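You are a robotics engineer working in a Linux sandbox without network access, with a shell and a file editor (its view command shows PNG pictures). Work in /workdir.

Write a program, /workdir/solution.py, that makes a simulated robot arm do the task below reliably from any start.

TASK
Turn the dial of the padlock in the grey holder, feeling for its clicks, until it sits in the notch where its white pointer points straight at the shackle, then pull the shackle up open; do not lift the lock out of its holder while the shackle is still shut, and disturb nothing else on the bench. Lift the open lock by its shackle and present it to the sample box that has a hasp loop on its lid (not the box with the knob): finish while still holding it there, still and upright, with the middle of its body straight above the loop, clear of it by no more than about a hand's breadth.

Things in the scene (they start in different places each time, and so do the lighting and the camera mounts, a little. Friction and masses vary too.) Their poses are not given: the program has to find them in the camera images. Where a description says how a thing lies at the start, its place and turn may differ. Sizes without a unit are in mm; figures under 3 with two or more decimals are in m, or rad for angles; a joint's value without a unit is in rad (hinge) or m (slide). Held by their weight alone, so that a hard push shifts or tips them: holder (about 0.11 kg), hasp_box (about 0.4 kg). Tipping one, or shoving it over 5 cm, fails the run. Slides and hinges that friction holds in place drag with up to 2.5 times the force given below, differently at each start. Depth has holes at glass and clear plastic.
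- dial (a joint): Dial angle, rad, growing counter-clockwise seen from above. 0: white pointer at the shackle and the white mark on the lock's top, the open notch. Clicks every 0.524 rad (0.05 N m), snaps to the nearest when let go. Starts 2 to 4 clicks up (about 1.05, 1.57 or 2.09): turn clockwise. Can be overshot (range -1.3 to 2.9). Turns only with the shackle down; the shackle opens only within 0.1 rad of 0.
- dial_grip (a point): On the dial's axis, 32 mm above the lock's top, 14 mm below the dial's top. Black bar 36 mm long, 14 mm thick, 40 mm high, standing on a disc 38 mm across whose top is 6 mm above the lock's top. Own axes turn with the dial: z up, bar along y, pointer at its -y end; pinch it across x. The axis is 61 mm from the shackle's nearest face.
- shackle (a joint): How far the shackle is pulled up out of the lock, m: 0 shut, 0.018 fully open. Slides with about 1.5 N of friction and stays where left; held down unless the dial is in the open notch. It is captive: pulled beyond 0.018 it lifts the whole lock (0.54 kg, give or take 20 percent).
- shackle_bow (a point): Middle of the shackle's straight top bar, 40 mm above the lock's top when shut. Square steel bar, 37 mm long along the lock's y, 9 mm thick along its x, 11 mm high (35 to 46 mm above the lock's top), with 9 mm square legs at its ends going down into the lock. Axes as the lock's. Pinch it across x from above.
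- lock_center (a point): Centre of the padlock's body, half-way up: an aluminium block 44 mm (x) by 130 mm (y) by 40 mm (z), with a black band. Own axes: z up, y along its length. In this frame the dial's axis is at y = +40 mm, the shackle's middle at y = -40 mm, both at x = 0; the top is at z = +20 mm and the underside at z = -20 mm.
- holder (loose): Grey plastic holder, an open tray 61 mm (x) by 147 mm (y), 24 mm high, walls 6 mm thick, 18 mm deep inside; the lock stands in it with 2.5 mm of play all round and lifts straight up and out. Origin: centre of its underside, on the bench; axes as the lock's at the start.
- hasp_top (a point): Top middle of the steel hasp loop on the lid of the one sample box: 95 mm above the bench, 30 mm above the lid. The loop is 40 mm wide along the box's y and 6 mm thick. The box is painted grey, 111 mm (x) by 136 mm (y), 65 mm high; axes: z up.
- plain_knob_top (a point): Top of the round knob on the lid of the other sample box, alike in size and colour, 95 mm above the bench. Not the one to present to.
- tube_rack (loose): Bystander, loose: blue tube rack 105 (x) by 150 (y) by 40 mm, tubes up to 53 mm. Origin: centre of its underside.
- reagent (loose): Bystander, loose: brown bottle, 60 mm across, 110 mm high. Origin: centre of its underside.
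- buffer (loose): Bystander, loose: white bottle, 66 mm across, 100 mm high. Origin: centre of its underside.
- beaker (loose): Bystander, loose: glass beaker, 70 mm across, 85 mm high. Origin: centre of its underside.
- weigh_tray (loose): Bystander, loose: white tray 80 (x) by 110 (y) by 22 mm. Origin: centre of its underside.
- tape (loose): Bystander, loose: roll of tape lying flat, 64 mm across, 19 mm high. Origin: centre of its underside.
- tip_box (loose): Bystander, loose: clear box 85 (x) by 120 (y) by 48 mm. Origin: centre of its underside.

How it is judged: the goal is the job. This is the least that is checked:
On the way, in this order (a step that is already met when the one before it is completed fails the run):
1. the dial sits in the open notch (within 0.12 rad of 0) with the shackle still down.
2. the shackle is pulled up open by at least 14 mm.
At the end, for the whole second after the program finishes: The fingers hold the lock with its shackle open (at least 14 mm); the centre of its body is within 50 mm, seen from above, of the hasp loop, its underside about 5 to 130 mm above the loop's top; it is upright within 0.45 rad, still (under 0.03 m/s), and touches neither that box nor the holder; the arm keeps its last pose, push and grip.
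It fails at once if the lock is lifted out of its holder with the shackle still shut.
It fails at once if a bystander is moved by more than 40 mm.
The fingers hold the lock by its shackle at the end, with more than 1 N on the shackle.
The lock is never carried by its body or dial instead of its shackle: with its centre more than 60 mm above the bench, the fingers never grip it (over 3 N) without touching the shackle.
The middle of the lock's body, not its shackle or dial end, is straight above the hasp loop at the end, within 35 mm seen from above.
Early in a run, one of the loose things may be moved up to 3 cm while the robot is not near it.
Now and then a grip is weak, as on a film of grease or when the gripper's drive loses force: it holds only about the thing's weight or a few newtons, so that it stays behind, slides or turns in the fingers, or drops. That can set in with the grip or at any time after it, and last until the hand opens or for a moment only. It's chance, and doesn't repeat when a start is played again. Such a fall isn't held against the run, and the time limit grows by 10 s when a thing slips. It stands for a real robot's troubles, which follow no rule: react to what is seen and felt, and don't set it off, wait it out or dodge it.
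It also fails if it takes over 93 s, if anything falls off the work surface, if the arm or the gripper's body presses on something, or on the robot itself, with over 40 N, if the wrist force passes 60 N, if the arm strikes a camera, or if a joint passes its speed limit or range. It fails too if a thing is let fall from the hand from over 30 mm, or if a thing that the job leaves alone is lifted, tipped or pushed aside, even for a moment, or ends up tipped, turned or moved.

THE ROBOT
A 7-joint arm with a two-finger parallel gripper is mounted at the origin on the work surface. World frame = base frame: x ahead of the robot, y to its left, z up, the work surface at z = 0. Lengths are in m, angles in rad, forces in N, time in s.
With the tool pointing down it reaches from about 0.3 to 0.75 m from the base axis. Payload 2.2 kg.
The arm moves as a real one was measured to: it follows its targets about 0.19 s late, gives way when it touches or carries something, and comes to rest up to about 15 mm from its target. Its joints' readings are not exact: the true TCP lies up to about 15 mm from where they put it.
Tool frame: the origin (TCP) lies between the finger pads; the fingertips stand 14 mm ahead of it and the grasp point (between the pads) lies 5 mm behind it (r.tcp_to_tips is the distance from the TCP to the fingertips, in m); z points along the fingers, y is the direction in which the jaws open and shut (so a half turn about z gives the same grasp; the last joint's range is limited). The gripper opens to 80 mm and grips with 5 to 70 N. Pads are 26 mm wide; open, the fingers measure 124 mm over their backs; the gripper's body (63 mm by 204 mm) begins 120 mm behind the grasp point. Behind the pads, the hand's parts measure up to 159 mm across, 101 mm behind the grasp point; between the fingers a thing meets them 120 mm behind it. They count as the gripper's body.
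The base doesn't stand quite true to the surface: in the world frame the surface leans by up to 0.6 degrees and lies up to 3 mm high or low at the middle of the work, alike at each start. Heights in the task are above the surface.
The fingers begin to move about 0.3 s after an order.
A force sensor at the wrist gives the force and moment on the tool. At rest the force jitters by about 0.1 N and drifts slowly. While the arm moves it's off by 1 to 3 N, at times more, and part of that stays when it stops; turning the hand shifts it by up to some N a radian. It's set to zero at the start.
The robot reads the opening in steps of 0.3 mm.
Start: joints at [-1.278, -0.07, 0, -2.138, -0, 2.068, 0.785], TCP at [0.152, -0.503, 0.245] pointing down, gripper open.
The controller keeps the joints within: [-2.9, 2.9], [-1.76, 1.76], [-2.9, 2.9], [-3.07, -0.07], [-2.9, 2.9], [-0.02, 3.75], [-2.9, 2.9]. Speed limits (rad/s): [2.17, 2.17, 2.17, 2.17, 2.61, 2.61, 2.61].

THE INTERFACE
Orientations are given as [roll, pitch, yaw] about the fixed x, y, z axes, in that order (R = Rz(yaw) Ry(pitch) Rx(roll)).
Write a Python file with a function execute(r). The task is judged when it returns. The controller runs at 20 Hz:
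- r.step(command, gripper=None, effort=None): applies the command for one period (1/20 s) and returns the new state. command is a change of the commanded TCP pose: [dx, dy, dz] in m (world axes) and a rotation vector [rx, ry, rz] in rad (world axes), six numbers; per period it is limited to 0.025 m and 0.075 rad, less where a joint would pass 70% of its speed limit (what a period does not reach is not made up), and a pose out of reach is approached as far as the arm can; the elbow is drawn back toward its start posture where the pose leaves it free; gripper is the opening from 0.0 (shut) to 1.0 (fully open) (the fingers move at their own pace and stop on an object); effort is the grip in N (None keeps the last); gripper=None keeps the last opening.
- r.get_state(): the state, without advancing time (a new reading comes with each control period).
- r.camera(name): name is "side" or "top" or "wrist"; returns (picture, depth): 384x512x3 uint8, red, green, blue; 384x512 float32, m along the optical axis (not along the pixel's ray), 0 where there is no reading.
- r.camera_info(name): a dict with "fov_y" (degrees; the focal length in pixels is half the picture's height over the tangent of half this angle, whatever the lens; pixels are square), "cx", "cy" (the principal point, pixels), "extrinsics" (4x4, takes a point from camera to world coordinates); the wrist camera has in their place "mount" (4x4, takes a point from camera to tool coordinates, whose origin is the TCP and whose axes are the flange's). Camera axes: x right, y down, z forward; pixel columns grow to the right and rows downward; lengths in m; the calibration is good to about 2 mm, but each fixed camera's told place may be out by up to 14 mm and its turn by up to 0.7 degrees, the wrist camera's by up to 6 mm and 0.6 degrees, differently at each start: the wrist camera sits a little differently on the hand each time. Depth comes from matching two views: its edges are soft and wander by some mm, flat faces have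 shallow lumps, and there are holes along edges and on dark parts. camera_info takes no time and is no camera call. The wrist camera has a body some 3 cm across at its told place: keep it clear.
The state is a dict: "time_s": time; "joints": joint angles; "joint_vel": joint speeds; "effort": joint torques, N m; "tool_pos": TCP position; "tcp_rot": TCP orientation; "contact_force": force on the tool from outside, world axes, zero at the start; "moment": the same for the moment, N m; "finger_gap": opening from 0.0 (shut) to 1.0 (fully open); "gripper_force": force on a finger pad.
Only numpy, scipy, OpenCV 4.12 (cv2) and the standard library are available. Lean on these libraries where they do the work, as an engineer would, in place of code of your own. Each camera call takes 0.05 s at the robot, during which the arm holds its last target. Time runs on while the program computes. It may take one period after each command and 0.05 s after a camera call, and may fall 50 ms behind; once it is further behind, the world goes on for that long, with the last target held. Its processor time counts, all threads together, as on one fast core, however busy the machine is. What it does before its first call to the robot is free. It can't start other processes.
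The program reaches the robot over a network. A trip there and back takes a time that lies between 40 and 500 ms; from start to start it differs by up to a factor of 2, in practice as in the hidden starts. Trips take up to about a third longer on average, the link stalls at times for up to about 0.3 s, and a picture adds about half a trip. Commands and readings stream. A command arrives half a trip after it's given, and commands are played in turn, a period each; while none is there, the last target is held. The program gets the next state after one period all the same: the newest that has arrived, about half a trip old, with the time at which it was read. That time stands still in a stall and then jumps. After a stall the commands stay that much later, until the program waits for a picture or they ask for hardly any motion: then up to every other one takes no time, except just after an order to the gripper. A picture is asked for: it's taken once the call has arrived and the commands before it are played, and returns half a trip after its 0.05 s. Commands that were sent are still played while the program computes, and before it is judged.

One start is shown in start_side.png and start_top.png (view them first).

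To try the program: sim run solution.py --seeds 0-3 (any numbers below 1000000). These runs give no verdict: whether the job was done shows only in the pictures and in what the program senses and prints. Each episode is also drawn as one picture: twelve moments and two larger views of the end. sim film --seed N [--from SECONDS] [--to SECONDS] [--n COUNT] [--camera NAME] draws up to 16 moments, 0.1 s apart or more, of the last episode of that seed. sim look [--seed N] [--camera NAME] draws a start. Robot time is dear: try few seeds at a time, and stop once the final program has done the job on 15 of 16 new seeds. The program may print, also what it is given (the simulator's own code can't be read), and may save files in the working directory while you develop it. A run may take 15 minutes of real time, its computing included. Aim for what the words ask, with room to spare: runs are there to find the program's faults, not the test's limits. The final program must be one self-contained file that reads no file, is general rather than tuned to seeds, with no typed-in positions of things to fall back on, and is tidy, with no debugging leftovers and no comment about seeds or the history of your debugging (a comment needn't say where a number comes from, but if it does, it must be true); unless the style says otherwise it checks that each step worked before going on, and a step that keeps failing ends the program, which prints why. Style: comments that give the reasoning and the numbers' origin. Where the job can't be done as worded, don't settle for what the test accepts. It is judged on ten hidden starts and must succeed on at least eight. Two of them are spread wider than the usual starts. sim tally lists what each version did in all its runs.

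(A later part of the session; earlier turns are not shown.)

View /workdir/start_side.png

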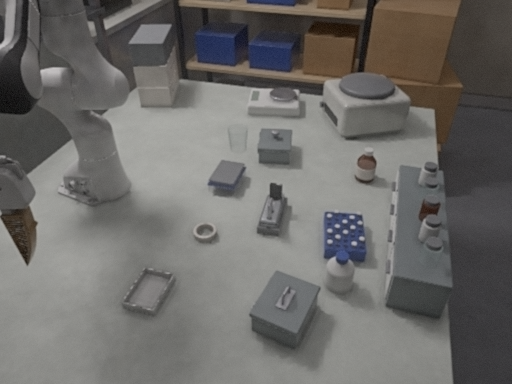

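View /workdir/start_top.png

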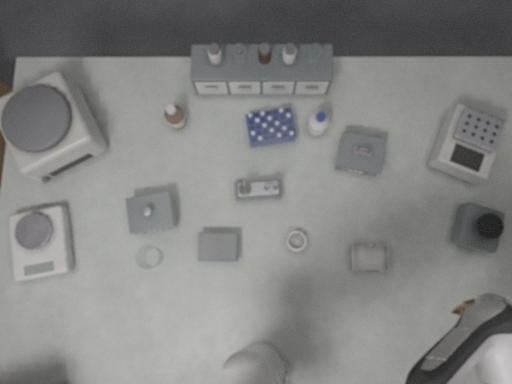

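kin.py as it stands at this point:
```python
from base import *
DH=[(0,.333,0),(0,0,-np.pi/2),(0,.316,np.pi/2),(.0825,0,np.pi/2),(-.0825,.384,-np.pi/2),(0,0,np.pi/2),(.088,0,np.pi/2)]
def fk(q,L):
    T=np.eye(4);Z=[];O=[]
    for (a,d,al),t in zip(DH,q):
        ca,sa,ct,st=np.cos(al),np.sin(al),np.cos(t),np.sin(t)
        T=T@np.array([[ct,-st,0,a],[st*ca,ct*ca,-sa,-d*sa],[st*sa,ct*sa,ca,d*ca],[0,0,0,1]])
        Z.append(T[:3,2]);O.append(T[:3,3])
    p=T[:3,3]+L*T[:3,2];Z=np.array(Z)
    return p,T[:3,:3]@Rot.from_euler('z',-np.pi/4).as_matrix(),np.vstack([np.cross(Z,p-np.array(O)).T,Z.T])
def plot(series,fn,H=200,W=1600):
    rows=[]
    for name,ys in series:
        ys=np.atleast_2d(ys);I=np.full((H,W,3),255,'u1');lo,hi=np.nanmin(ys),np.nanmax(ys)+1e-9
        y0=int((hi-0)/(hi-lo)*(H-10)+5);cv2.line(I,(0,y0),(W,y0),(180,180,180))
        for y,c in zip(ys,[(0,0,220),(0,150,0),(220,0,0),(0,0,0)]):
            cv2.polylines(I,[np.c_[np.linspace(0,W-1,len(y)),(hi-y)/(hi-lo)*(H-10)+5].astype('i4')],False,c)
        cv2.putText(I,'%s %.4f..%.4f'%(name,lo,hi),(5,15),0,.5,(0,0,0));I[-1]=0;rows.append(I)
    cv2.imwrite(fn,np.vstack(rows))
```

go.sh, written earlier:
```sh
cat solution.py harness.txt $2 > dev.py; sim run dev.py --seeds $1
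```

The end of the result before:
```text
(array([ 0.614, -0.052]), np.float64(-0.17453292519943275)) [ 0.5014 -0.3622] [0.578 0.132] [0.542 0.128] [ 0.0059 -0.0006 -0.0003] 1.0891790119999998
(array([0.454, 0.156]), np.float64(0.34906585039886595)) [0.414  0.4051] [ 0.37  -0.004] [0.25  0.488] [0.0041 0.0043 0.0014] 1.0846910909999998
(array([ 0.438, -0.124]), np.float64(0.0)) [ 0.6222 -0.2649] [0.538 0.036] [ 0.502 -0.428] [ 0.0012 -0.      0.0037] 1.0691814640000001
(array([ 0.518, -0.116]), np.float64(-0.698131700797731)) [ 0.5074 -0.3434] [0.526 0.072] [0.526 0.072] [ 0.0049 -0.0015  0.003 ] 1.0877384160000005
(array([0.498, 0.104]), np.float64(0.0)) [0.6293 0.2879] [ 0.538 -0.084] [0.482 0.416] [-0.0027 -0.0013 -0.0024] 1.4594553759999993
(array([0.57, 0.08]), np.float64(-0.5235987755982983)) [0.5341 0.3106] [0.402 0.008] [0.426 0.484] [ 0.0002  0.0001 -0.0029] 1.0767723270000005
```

```bash
cd /workdir; sh go.sh 0-1
```

```text
seed 0: ran (22.81 s, 0.56 s of it while the program computed)
  peaks (forces smoothed over 0.04 s; joint_speed as a share of its limit): {'wrist_N': 2.36, 'joint_speed': 0.46}
  printed:
    [  5.0 s] lock [ 0.5102 -0.1282  0.0315] shift [-0.0038 -0.0122] bench 0.0034974327369162728
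    [  5.0 s] dial at 1.55 rad: 3 clicks from the notch
    Stopped: the dial or the shackle is not where it was expected
    log 21743998
seed 1: ran (43.85 s, 0.48 s of it while the program computed)
  peaks (forces smoothed over 0.04 s; joint_speed as a share of its limit): {'wrist_N': 6.15, 'joint_speed': 0.5}
  printed:
    [  4.8 s] lock [0.4726 0.1289 0.0305] shift [ 0.0186 -0.0271] bench 0.002843293032015415
    [  4.8 s] dial at 1.56 rad: 3 clicks from the notch
    [ 22.9 s] dial in the open notch (0.01 rad)
    [ 31.4 s] pull 0.0 top -0.0203 open -0.0007 turn 0.030 rise [ 0.0014 -0.003   0.0008]
    [ 34.0 s] pull 0.012 top -0.0204 open 0.0144 turn 0.015 rise [ 0.0025 -0.0008  0.0009]
    [ 35.7 s] pull 0.03 top -0.0204 open 0.0174 turn 0.030 rise [-0.0013 -0.0018  0.0118]
    [ 35.9 s] hold turn 0.030 drop -0.0210 centre [0.4649 0.133  0.0398]
    [ 40.0 s] hold turn 0.030 drop -0.0210 centre [0.4977 0.2982 0.1789]
    [ 40.3 s] hasp [0.4572 0.3629] [ 0.0228 -0.0172]
    [ 42.0 s] hold turn 0.030 drop -0.0210 centre [0.4555 0.3614 0.1784]
    log 21747224
seed 0 drawn, picture: /workdir/pics/film_12_0.png
seed 1 drawn, picture: /workdir/pics/film_12_1.png
2 run
```

```bash
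cd /workdir; cat > show.py <<'E'
import sys,pickle
from kin import plot
import numpy as np,cv2
log,pics=pickle.load(open('data/r_%s.pkl'%sys.argv[1],'rb'))
t=np.array([l[0]['time_s'] for l in log]);T,B,P=[np.array([l[i] for l in log]) for i in (1,2,3)]
a,b=(float(sys.argv[2]),float(sys.argv[3])) if len(sys.argv)>2 else (0,t[-1])
tt=np.arange(a,b,.05);k=np.clip(np.searchsorted(t,tt),0,len(t)-1);g=lambda n:np.array([l[0][n] for l in log])[k].T
F=g('contact_force');M=g('moment')
plot([('z t=%.1f..%.1f'%(a,b),[T[k,2],P[k,2]]),('err',np.clip(P-T,-.012,.012)[k,:3].T),('trim',B[k,:3].T),('rot err',np.clip(P-T,-.06,.06)[k,3:].T),('yaw',[T[k,5],P[k,5]]),('F',F-F[:,:1]),('M',M-M[:,:1]),('Mz',M[2]-M[2,0]),('grip',[g('finger_gap')*80,g('gripper_force')])],'m.png',H=170)
ims=[cv2.putText(p[1][0][...,::-1].copy(),'%.1f'%p[2]['time_s'],(5,25),0,.8,(0,0,255),2) for p in pics if a<=p[2]['time_s']<=b+2]
ims+=[ims[0]*0]*(-len(ims)%4)
cv2.imwrite('n.png',cv2.resize(np.vstack([np.hstack(ims[i:i+4]) for i in range(0,len(ims),4)]),None,fx=.8,fy=.8))
E
python3 show.py 21743998; cp n.png n0.png; python3 show.py 21747224
```

View /workdir/m.png

View /workdir/n0.png

View /workdir/pics/film_12_1.png

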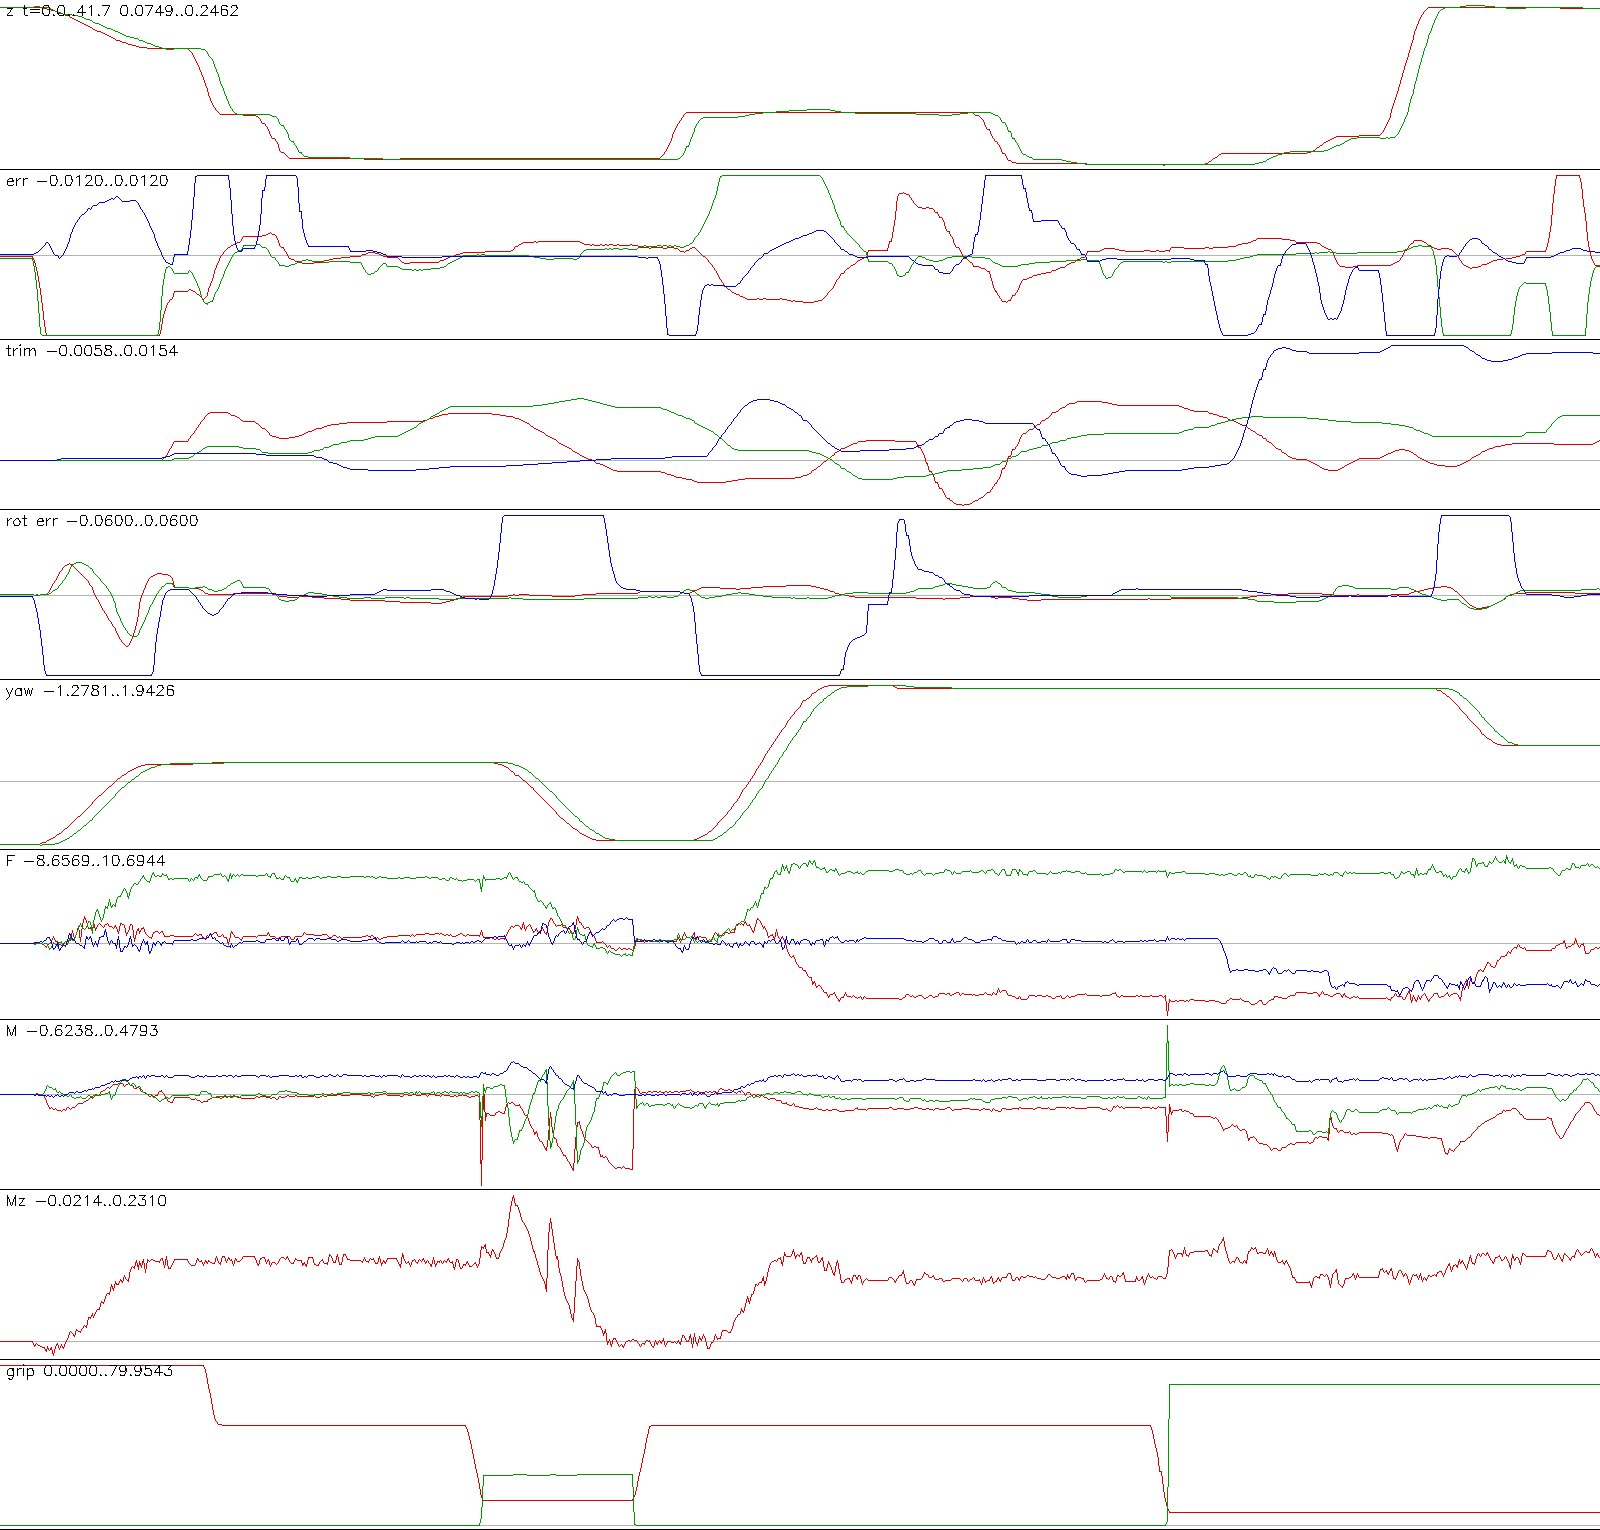

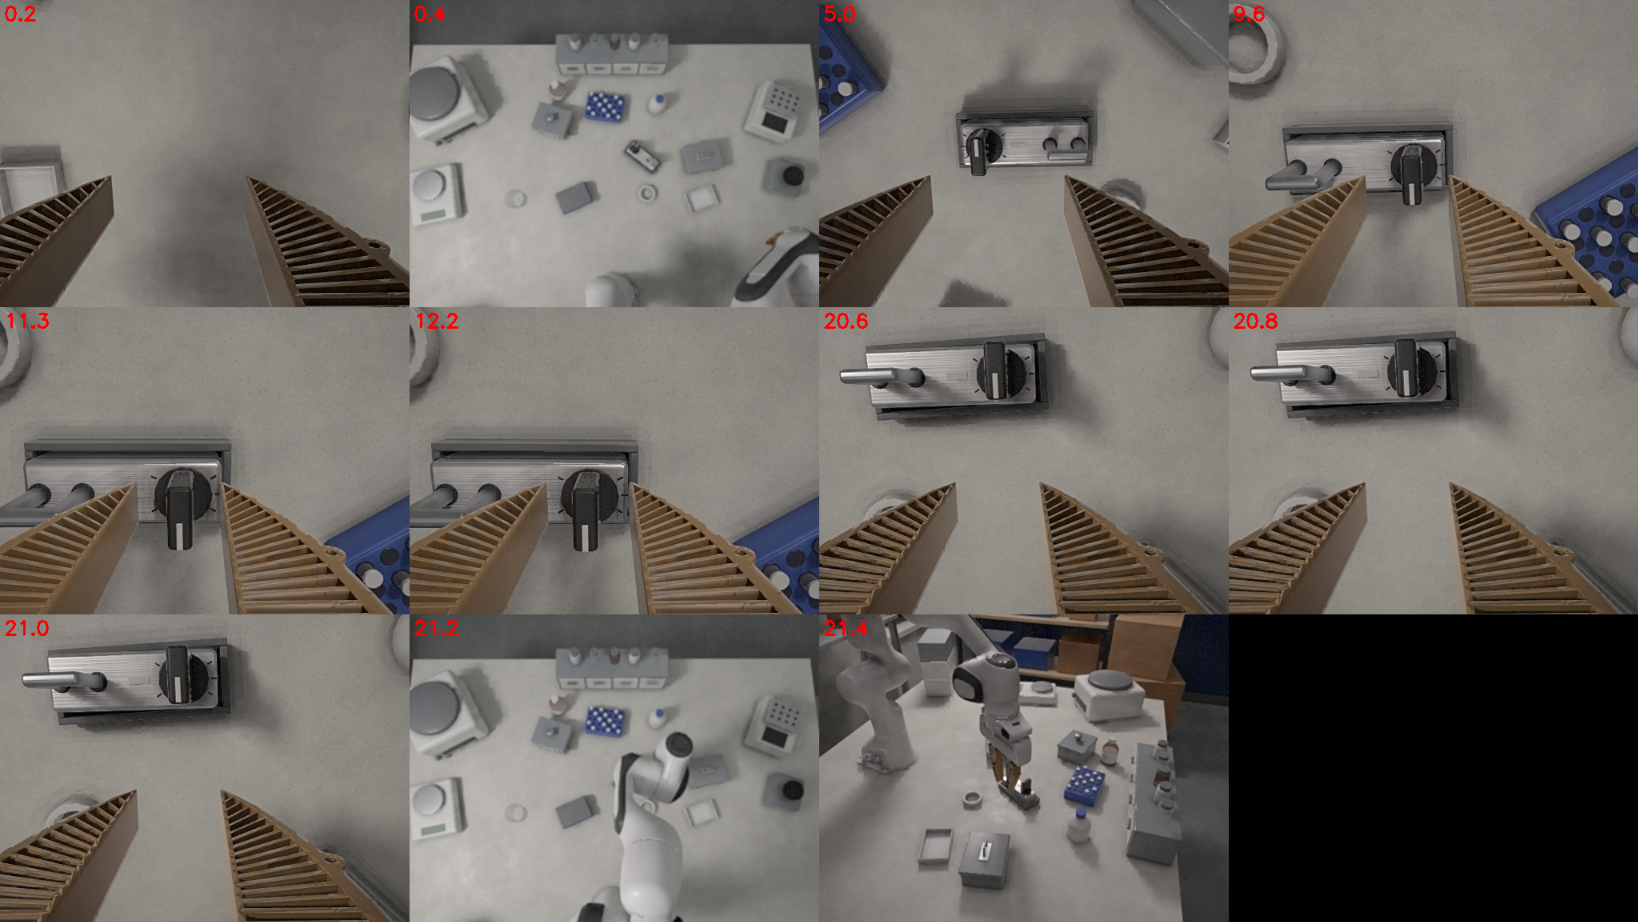

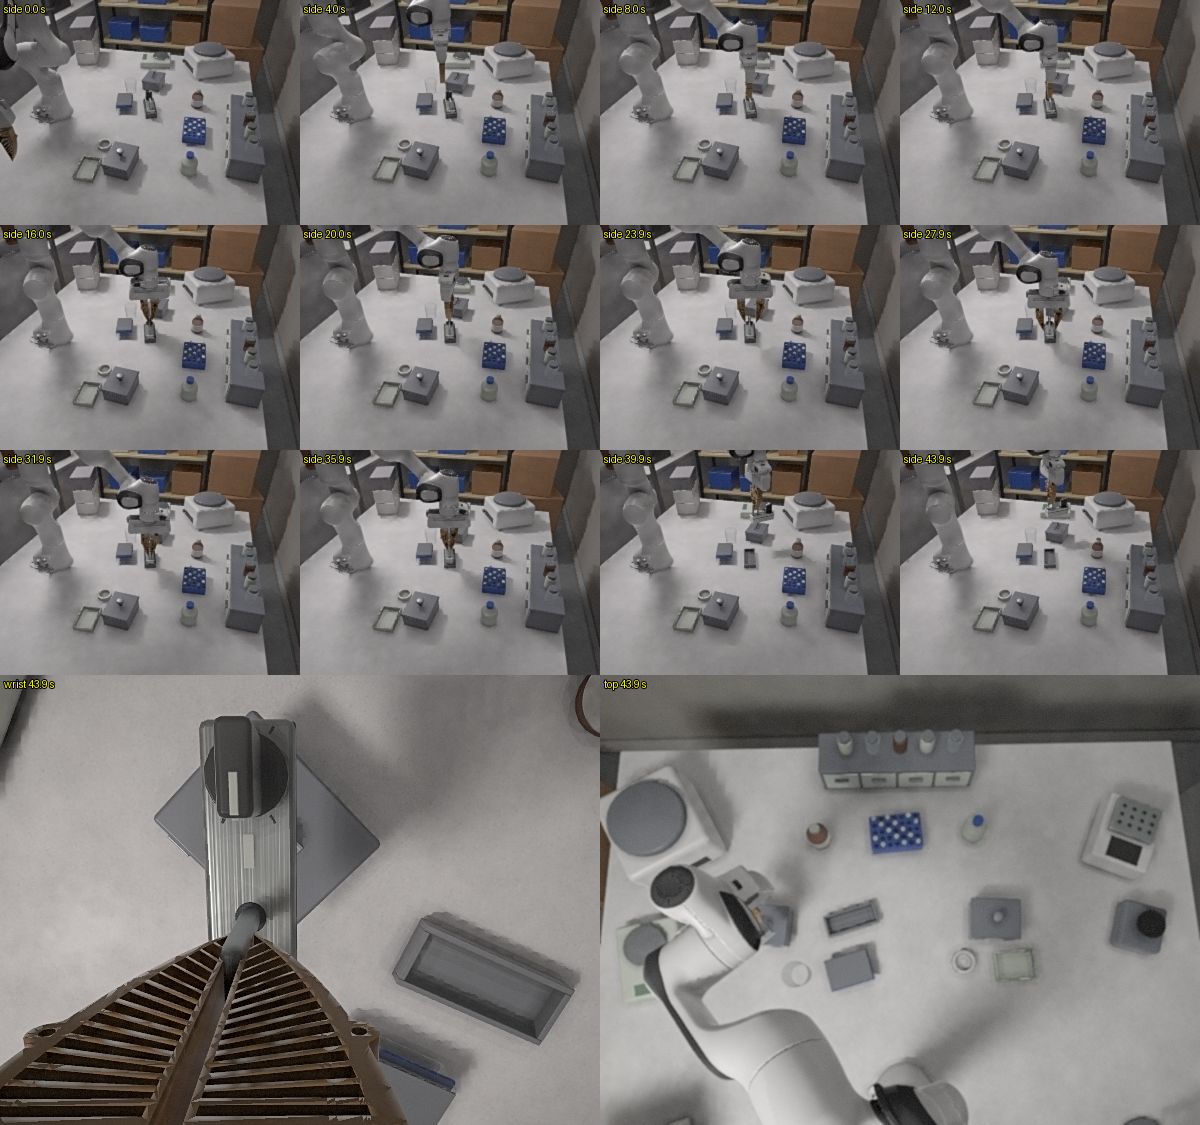

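```bash
cd /workdir; python3 show.py 21743998; python3 -c "
import pickle,numpy as np
np.set_printoptions(precision=3,suppress=True,linewidth=200)
log,pics=pickle.load(open('data/r_21743998.pkl','rb'))
for l in log[100::12]: print(round(l[0]['time_s'],1),l[1],l[3],l[0]['joints'],round(l[0]['finger_gap']*80,1))"
```

View /workdir/m.png

```text
6.2 [ 0.518 -0.112  0.185  0.     0.    -0.018] [ 0.514 -0.113  0.193  0.001  0.01  -0.379] [-0.403 -0.001  0.187 -2.197 -0.     2.185  0.901] 49.9
6.8 [ 0.523 -0.108  0.17   0.     0.     0.673] [ 0.517 -0.109  0.182  0.006  0.016  0.219] [-0.371  0.024  0.163 -2.197 -0.001  2.205  0.311] 49.9
7.4 [ 0.528 -0.103  0.153  0.     0.     1.406] [ 0.526 -0.105  0.167  0.005  0.004  0.941] [-0.349  0.06   0.152 -2.198 -0.007  2.253 -0.41 ] 49.9
8.0 [ 0.532 -0.099  0.139  0.     0.     2.037] [ 0.531 -0.101  0.151  0.002  0.002  1.639] [-0.337  0.092  0.151 -2.201 -0.017  2.29  -1.083] 49.9
8.6 [ 0.534 -0.097  0.131  0.     0.     2.422] [ 0.535 -0.097  0.139  0.     0.003  2.19 ] [-0.328  0.118  0.151 -2.201 -0.025  2.316 -1.601] 49.9
9.2 [ 0.535 -0.097  0.129  0.     0.     2.476] [ 0.536 -0.096  0.133 -0.001  0.002  2.439] [-0.311  0.128  0.135 -2.203 -0.026  2.328 -1.817] 49.9
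10.1 [ 0.534 -0.096  0.104  0.     0.     2.476] [ 0.535 -0.097  0.128 -0.004 -0.001  2.456] [-0.288  0.134  0.112 -2.215 -0.026  2.35  -1.832] 49.9
10.7 [ 0.534 -0.095  0.083  0.     0.     2.476] [ 0.534 -0.095  0.091  0.001  0.     2.473] [-0.269  0.199  0.092 -2.239 -0.026  2.436 -1.847] 49.9
11.6 [ 0.534 -0.092  0.083  0.     0.     2.476] [ 0.534 -0.095  0.083 -0.001  0.001  2.479] [-0.25   0.212  0.074 -2.24  -0.026  2.45  -1.851] 49.9
12.4 [ 0.534 -0.092  0.083  0.     0.     2.476] [ 0.535 -0.094  0.083 -0.003  0.001  2.483] [-0.234  0.212  0.062 -2.24  -0.026  2.451 -1.851] 49.9
13.0 [ 0.534 -0.092  0.083  0.     0.     2.476] [ 0.535 -0.094  0.083 -0.005  0.001  2.483] [-0.227  0.212  0.054 -2.24  -0.026  2.451 -1.851] 22.1
13.6 [ 0.534 -0.092  0.083  0.     0.     2.415] [ 0.535 -0.094  0.083 -0.007  0.001  2.484] [-0.218  0.212  0.047 -2.24  -0.026  2.452 -1.851] 12.3
14.2 [ 0.534 -0.092  0.083  0.     0.     2.093] [ 0.535 -0.097  0.083 -0.011 -0.001  2.343] [-0.198  0.212  0.023 -2.24  -0.024  2.454 -1.689] 12.3
14.8 [ 0.534 -0.092  0.083  0.     0.     1.631] [ 0.536 -0.095  0.083 -0.005 -0.002  1.953] [-0.16   0.212 -0.014 -2.24  -0.001  2.454 -1.302] 12.3
15.4 [ 0.534 -0.092  0.083  0.     0.     1.19 ] [ 0.536 -0.092  0.083 -0.001 -0.002  1.479] [-0.121  0.212 -0.049 -2.24   0.016  2.454 -0.845] 12.3
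16.0 [ 0.534 -0.092  0.083  0.     0.     0.926] [ 0.536 -0.092  0.083 -0.001 -0.002  1.098] [-0.1    0.212 -0.07  -2.241  0.022  2.454 -0.47 ] 12.3
16.6 [ 0.534 -0.092  0.083  0.     0.     0.906] [ 0.536 -0.092  0.083 -0.001 -0.002  0.939] [-0.099  0.212 -0.072 -2.241  0.023  2.455 -0.339] 12.3
17.2 [ 0.534 -0.092  0.083  0.     0.     0.906] [ 0.535 -0.092  0.082 -0.001 -0.002  0.931] [-0.099  0.212 -0.071 -2.243  0.023  2.454 -0.331] 22.4
17.8 [ 0.534 -0.092  0.085  0.     0.     0.906] [ 0.534 -0.091  0.081 -0.     0.002  0.928] [-0.099  0.212 -0.069 -2.245  0.023  2.454 -0.328] 49.9
18.4 [ 0.534 -0.092  0.128  0.     0.     0.906] [ 0.537 -0.091  0.092  0.    -0.015  0.918] [-0.108  0.183 -0.061 -2.245  0.023  2.443 -0.317] 49.9
19.0 [ 0.51  -0.126  0.13   0.     0.     0.923] [ 0.533 -0.092  0.128  0.006 -0.016  0.9  ] [-0.121  0.116 -0.057 -2.237  0.023  2.366 -0.306] 49.9
19.6 [ 0.486 -0.16   0.13   0.     0.     0.94 ] [ 0.503 -0.142  0.127  0.01   0.001  0.905] [-0.212  0.074 -0.077 -2.29   0.02   2.359 -0.427] 49.9
20.2 [ 0.486 -0.16   0.13   0.     0.     0.94 ] [ 0.49  -0.157  0.131  0.002  0.001  0.928] [-0.23   0.05  -0.081 -2.311  0.008  2.359 -0.461] 49.9
```

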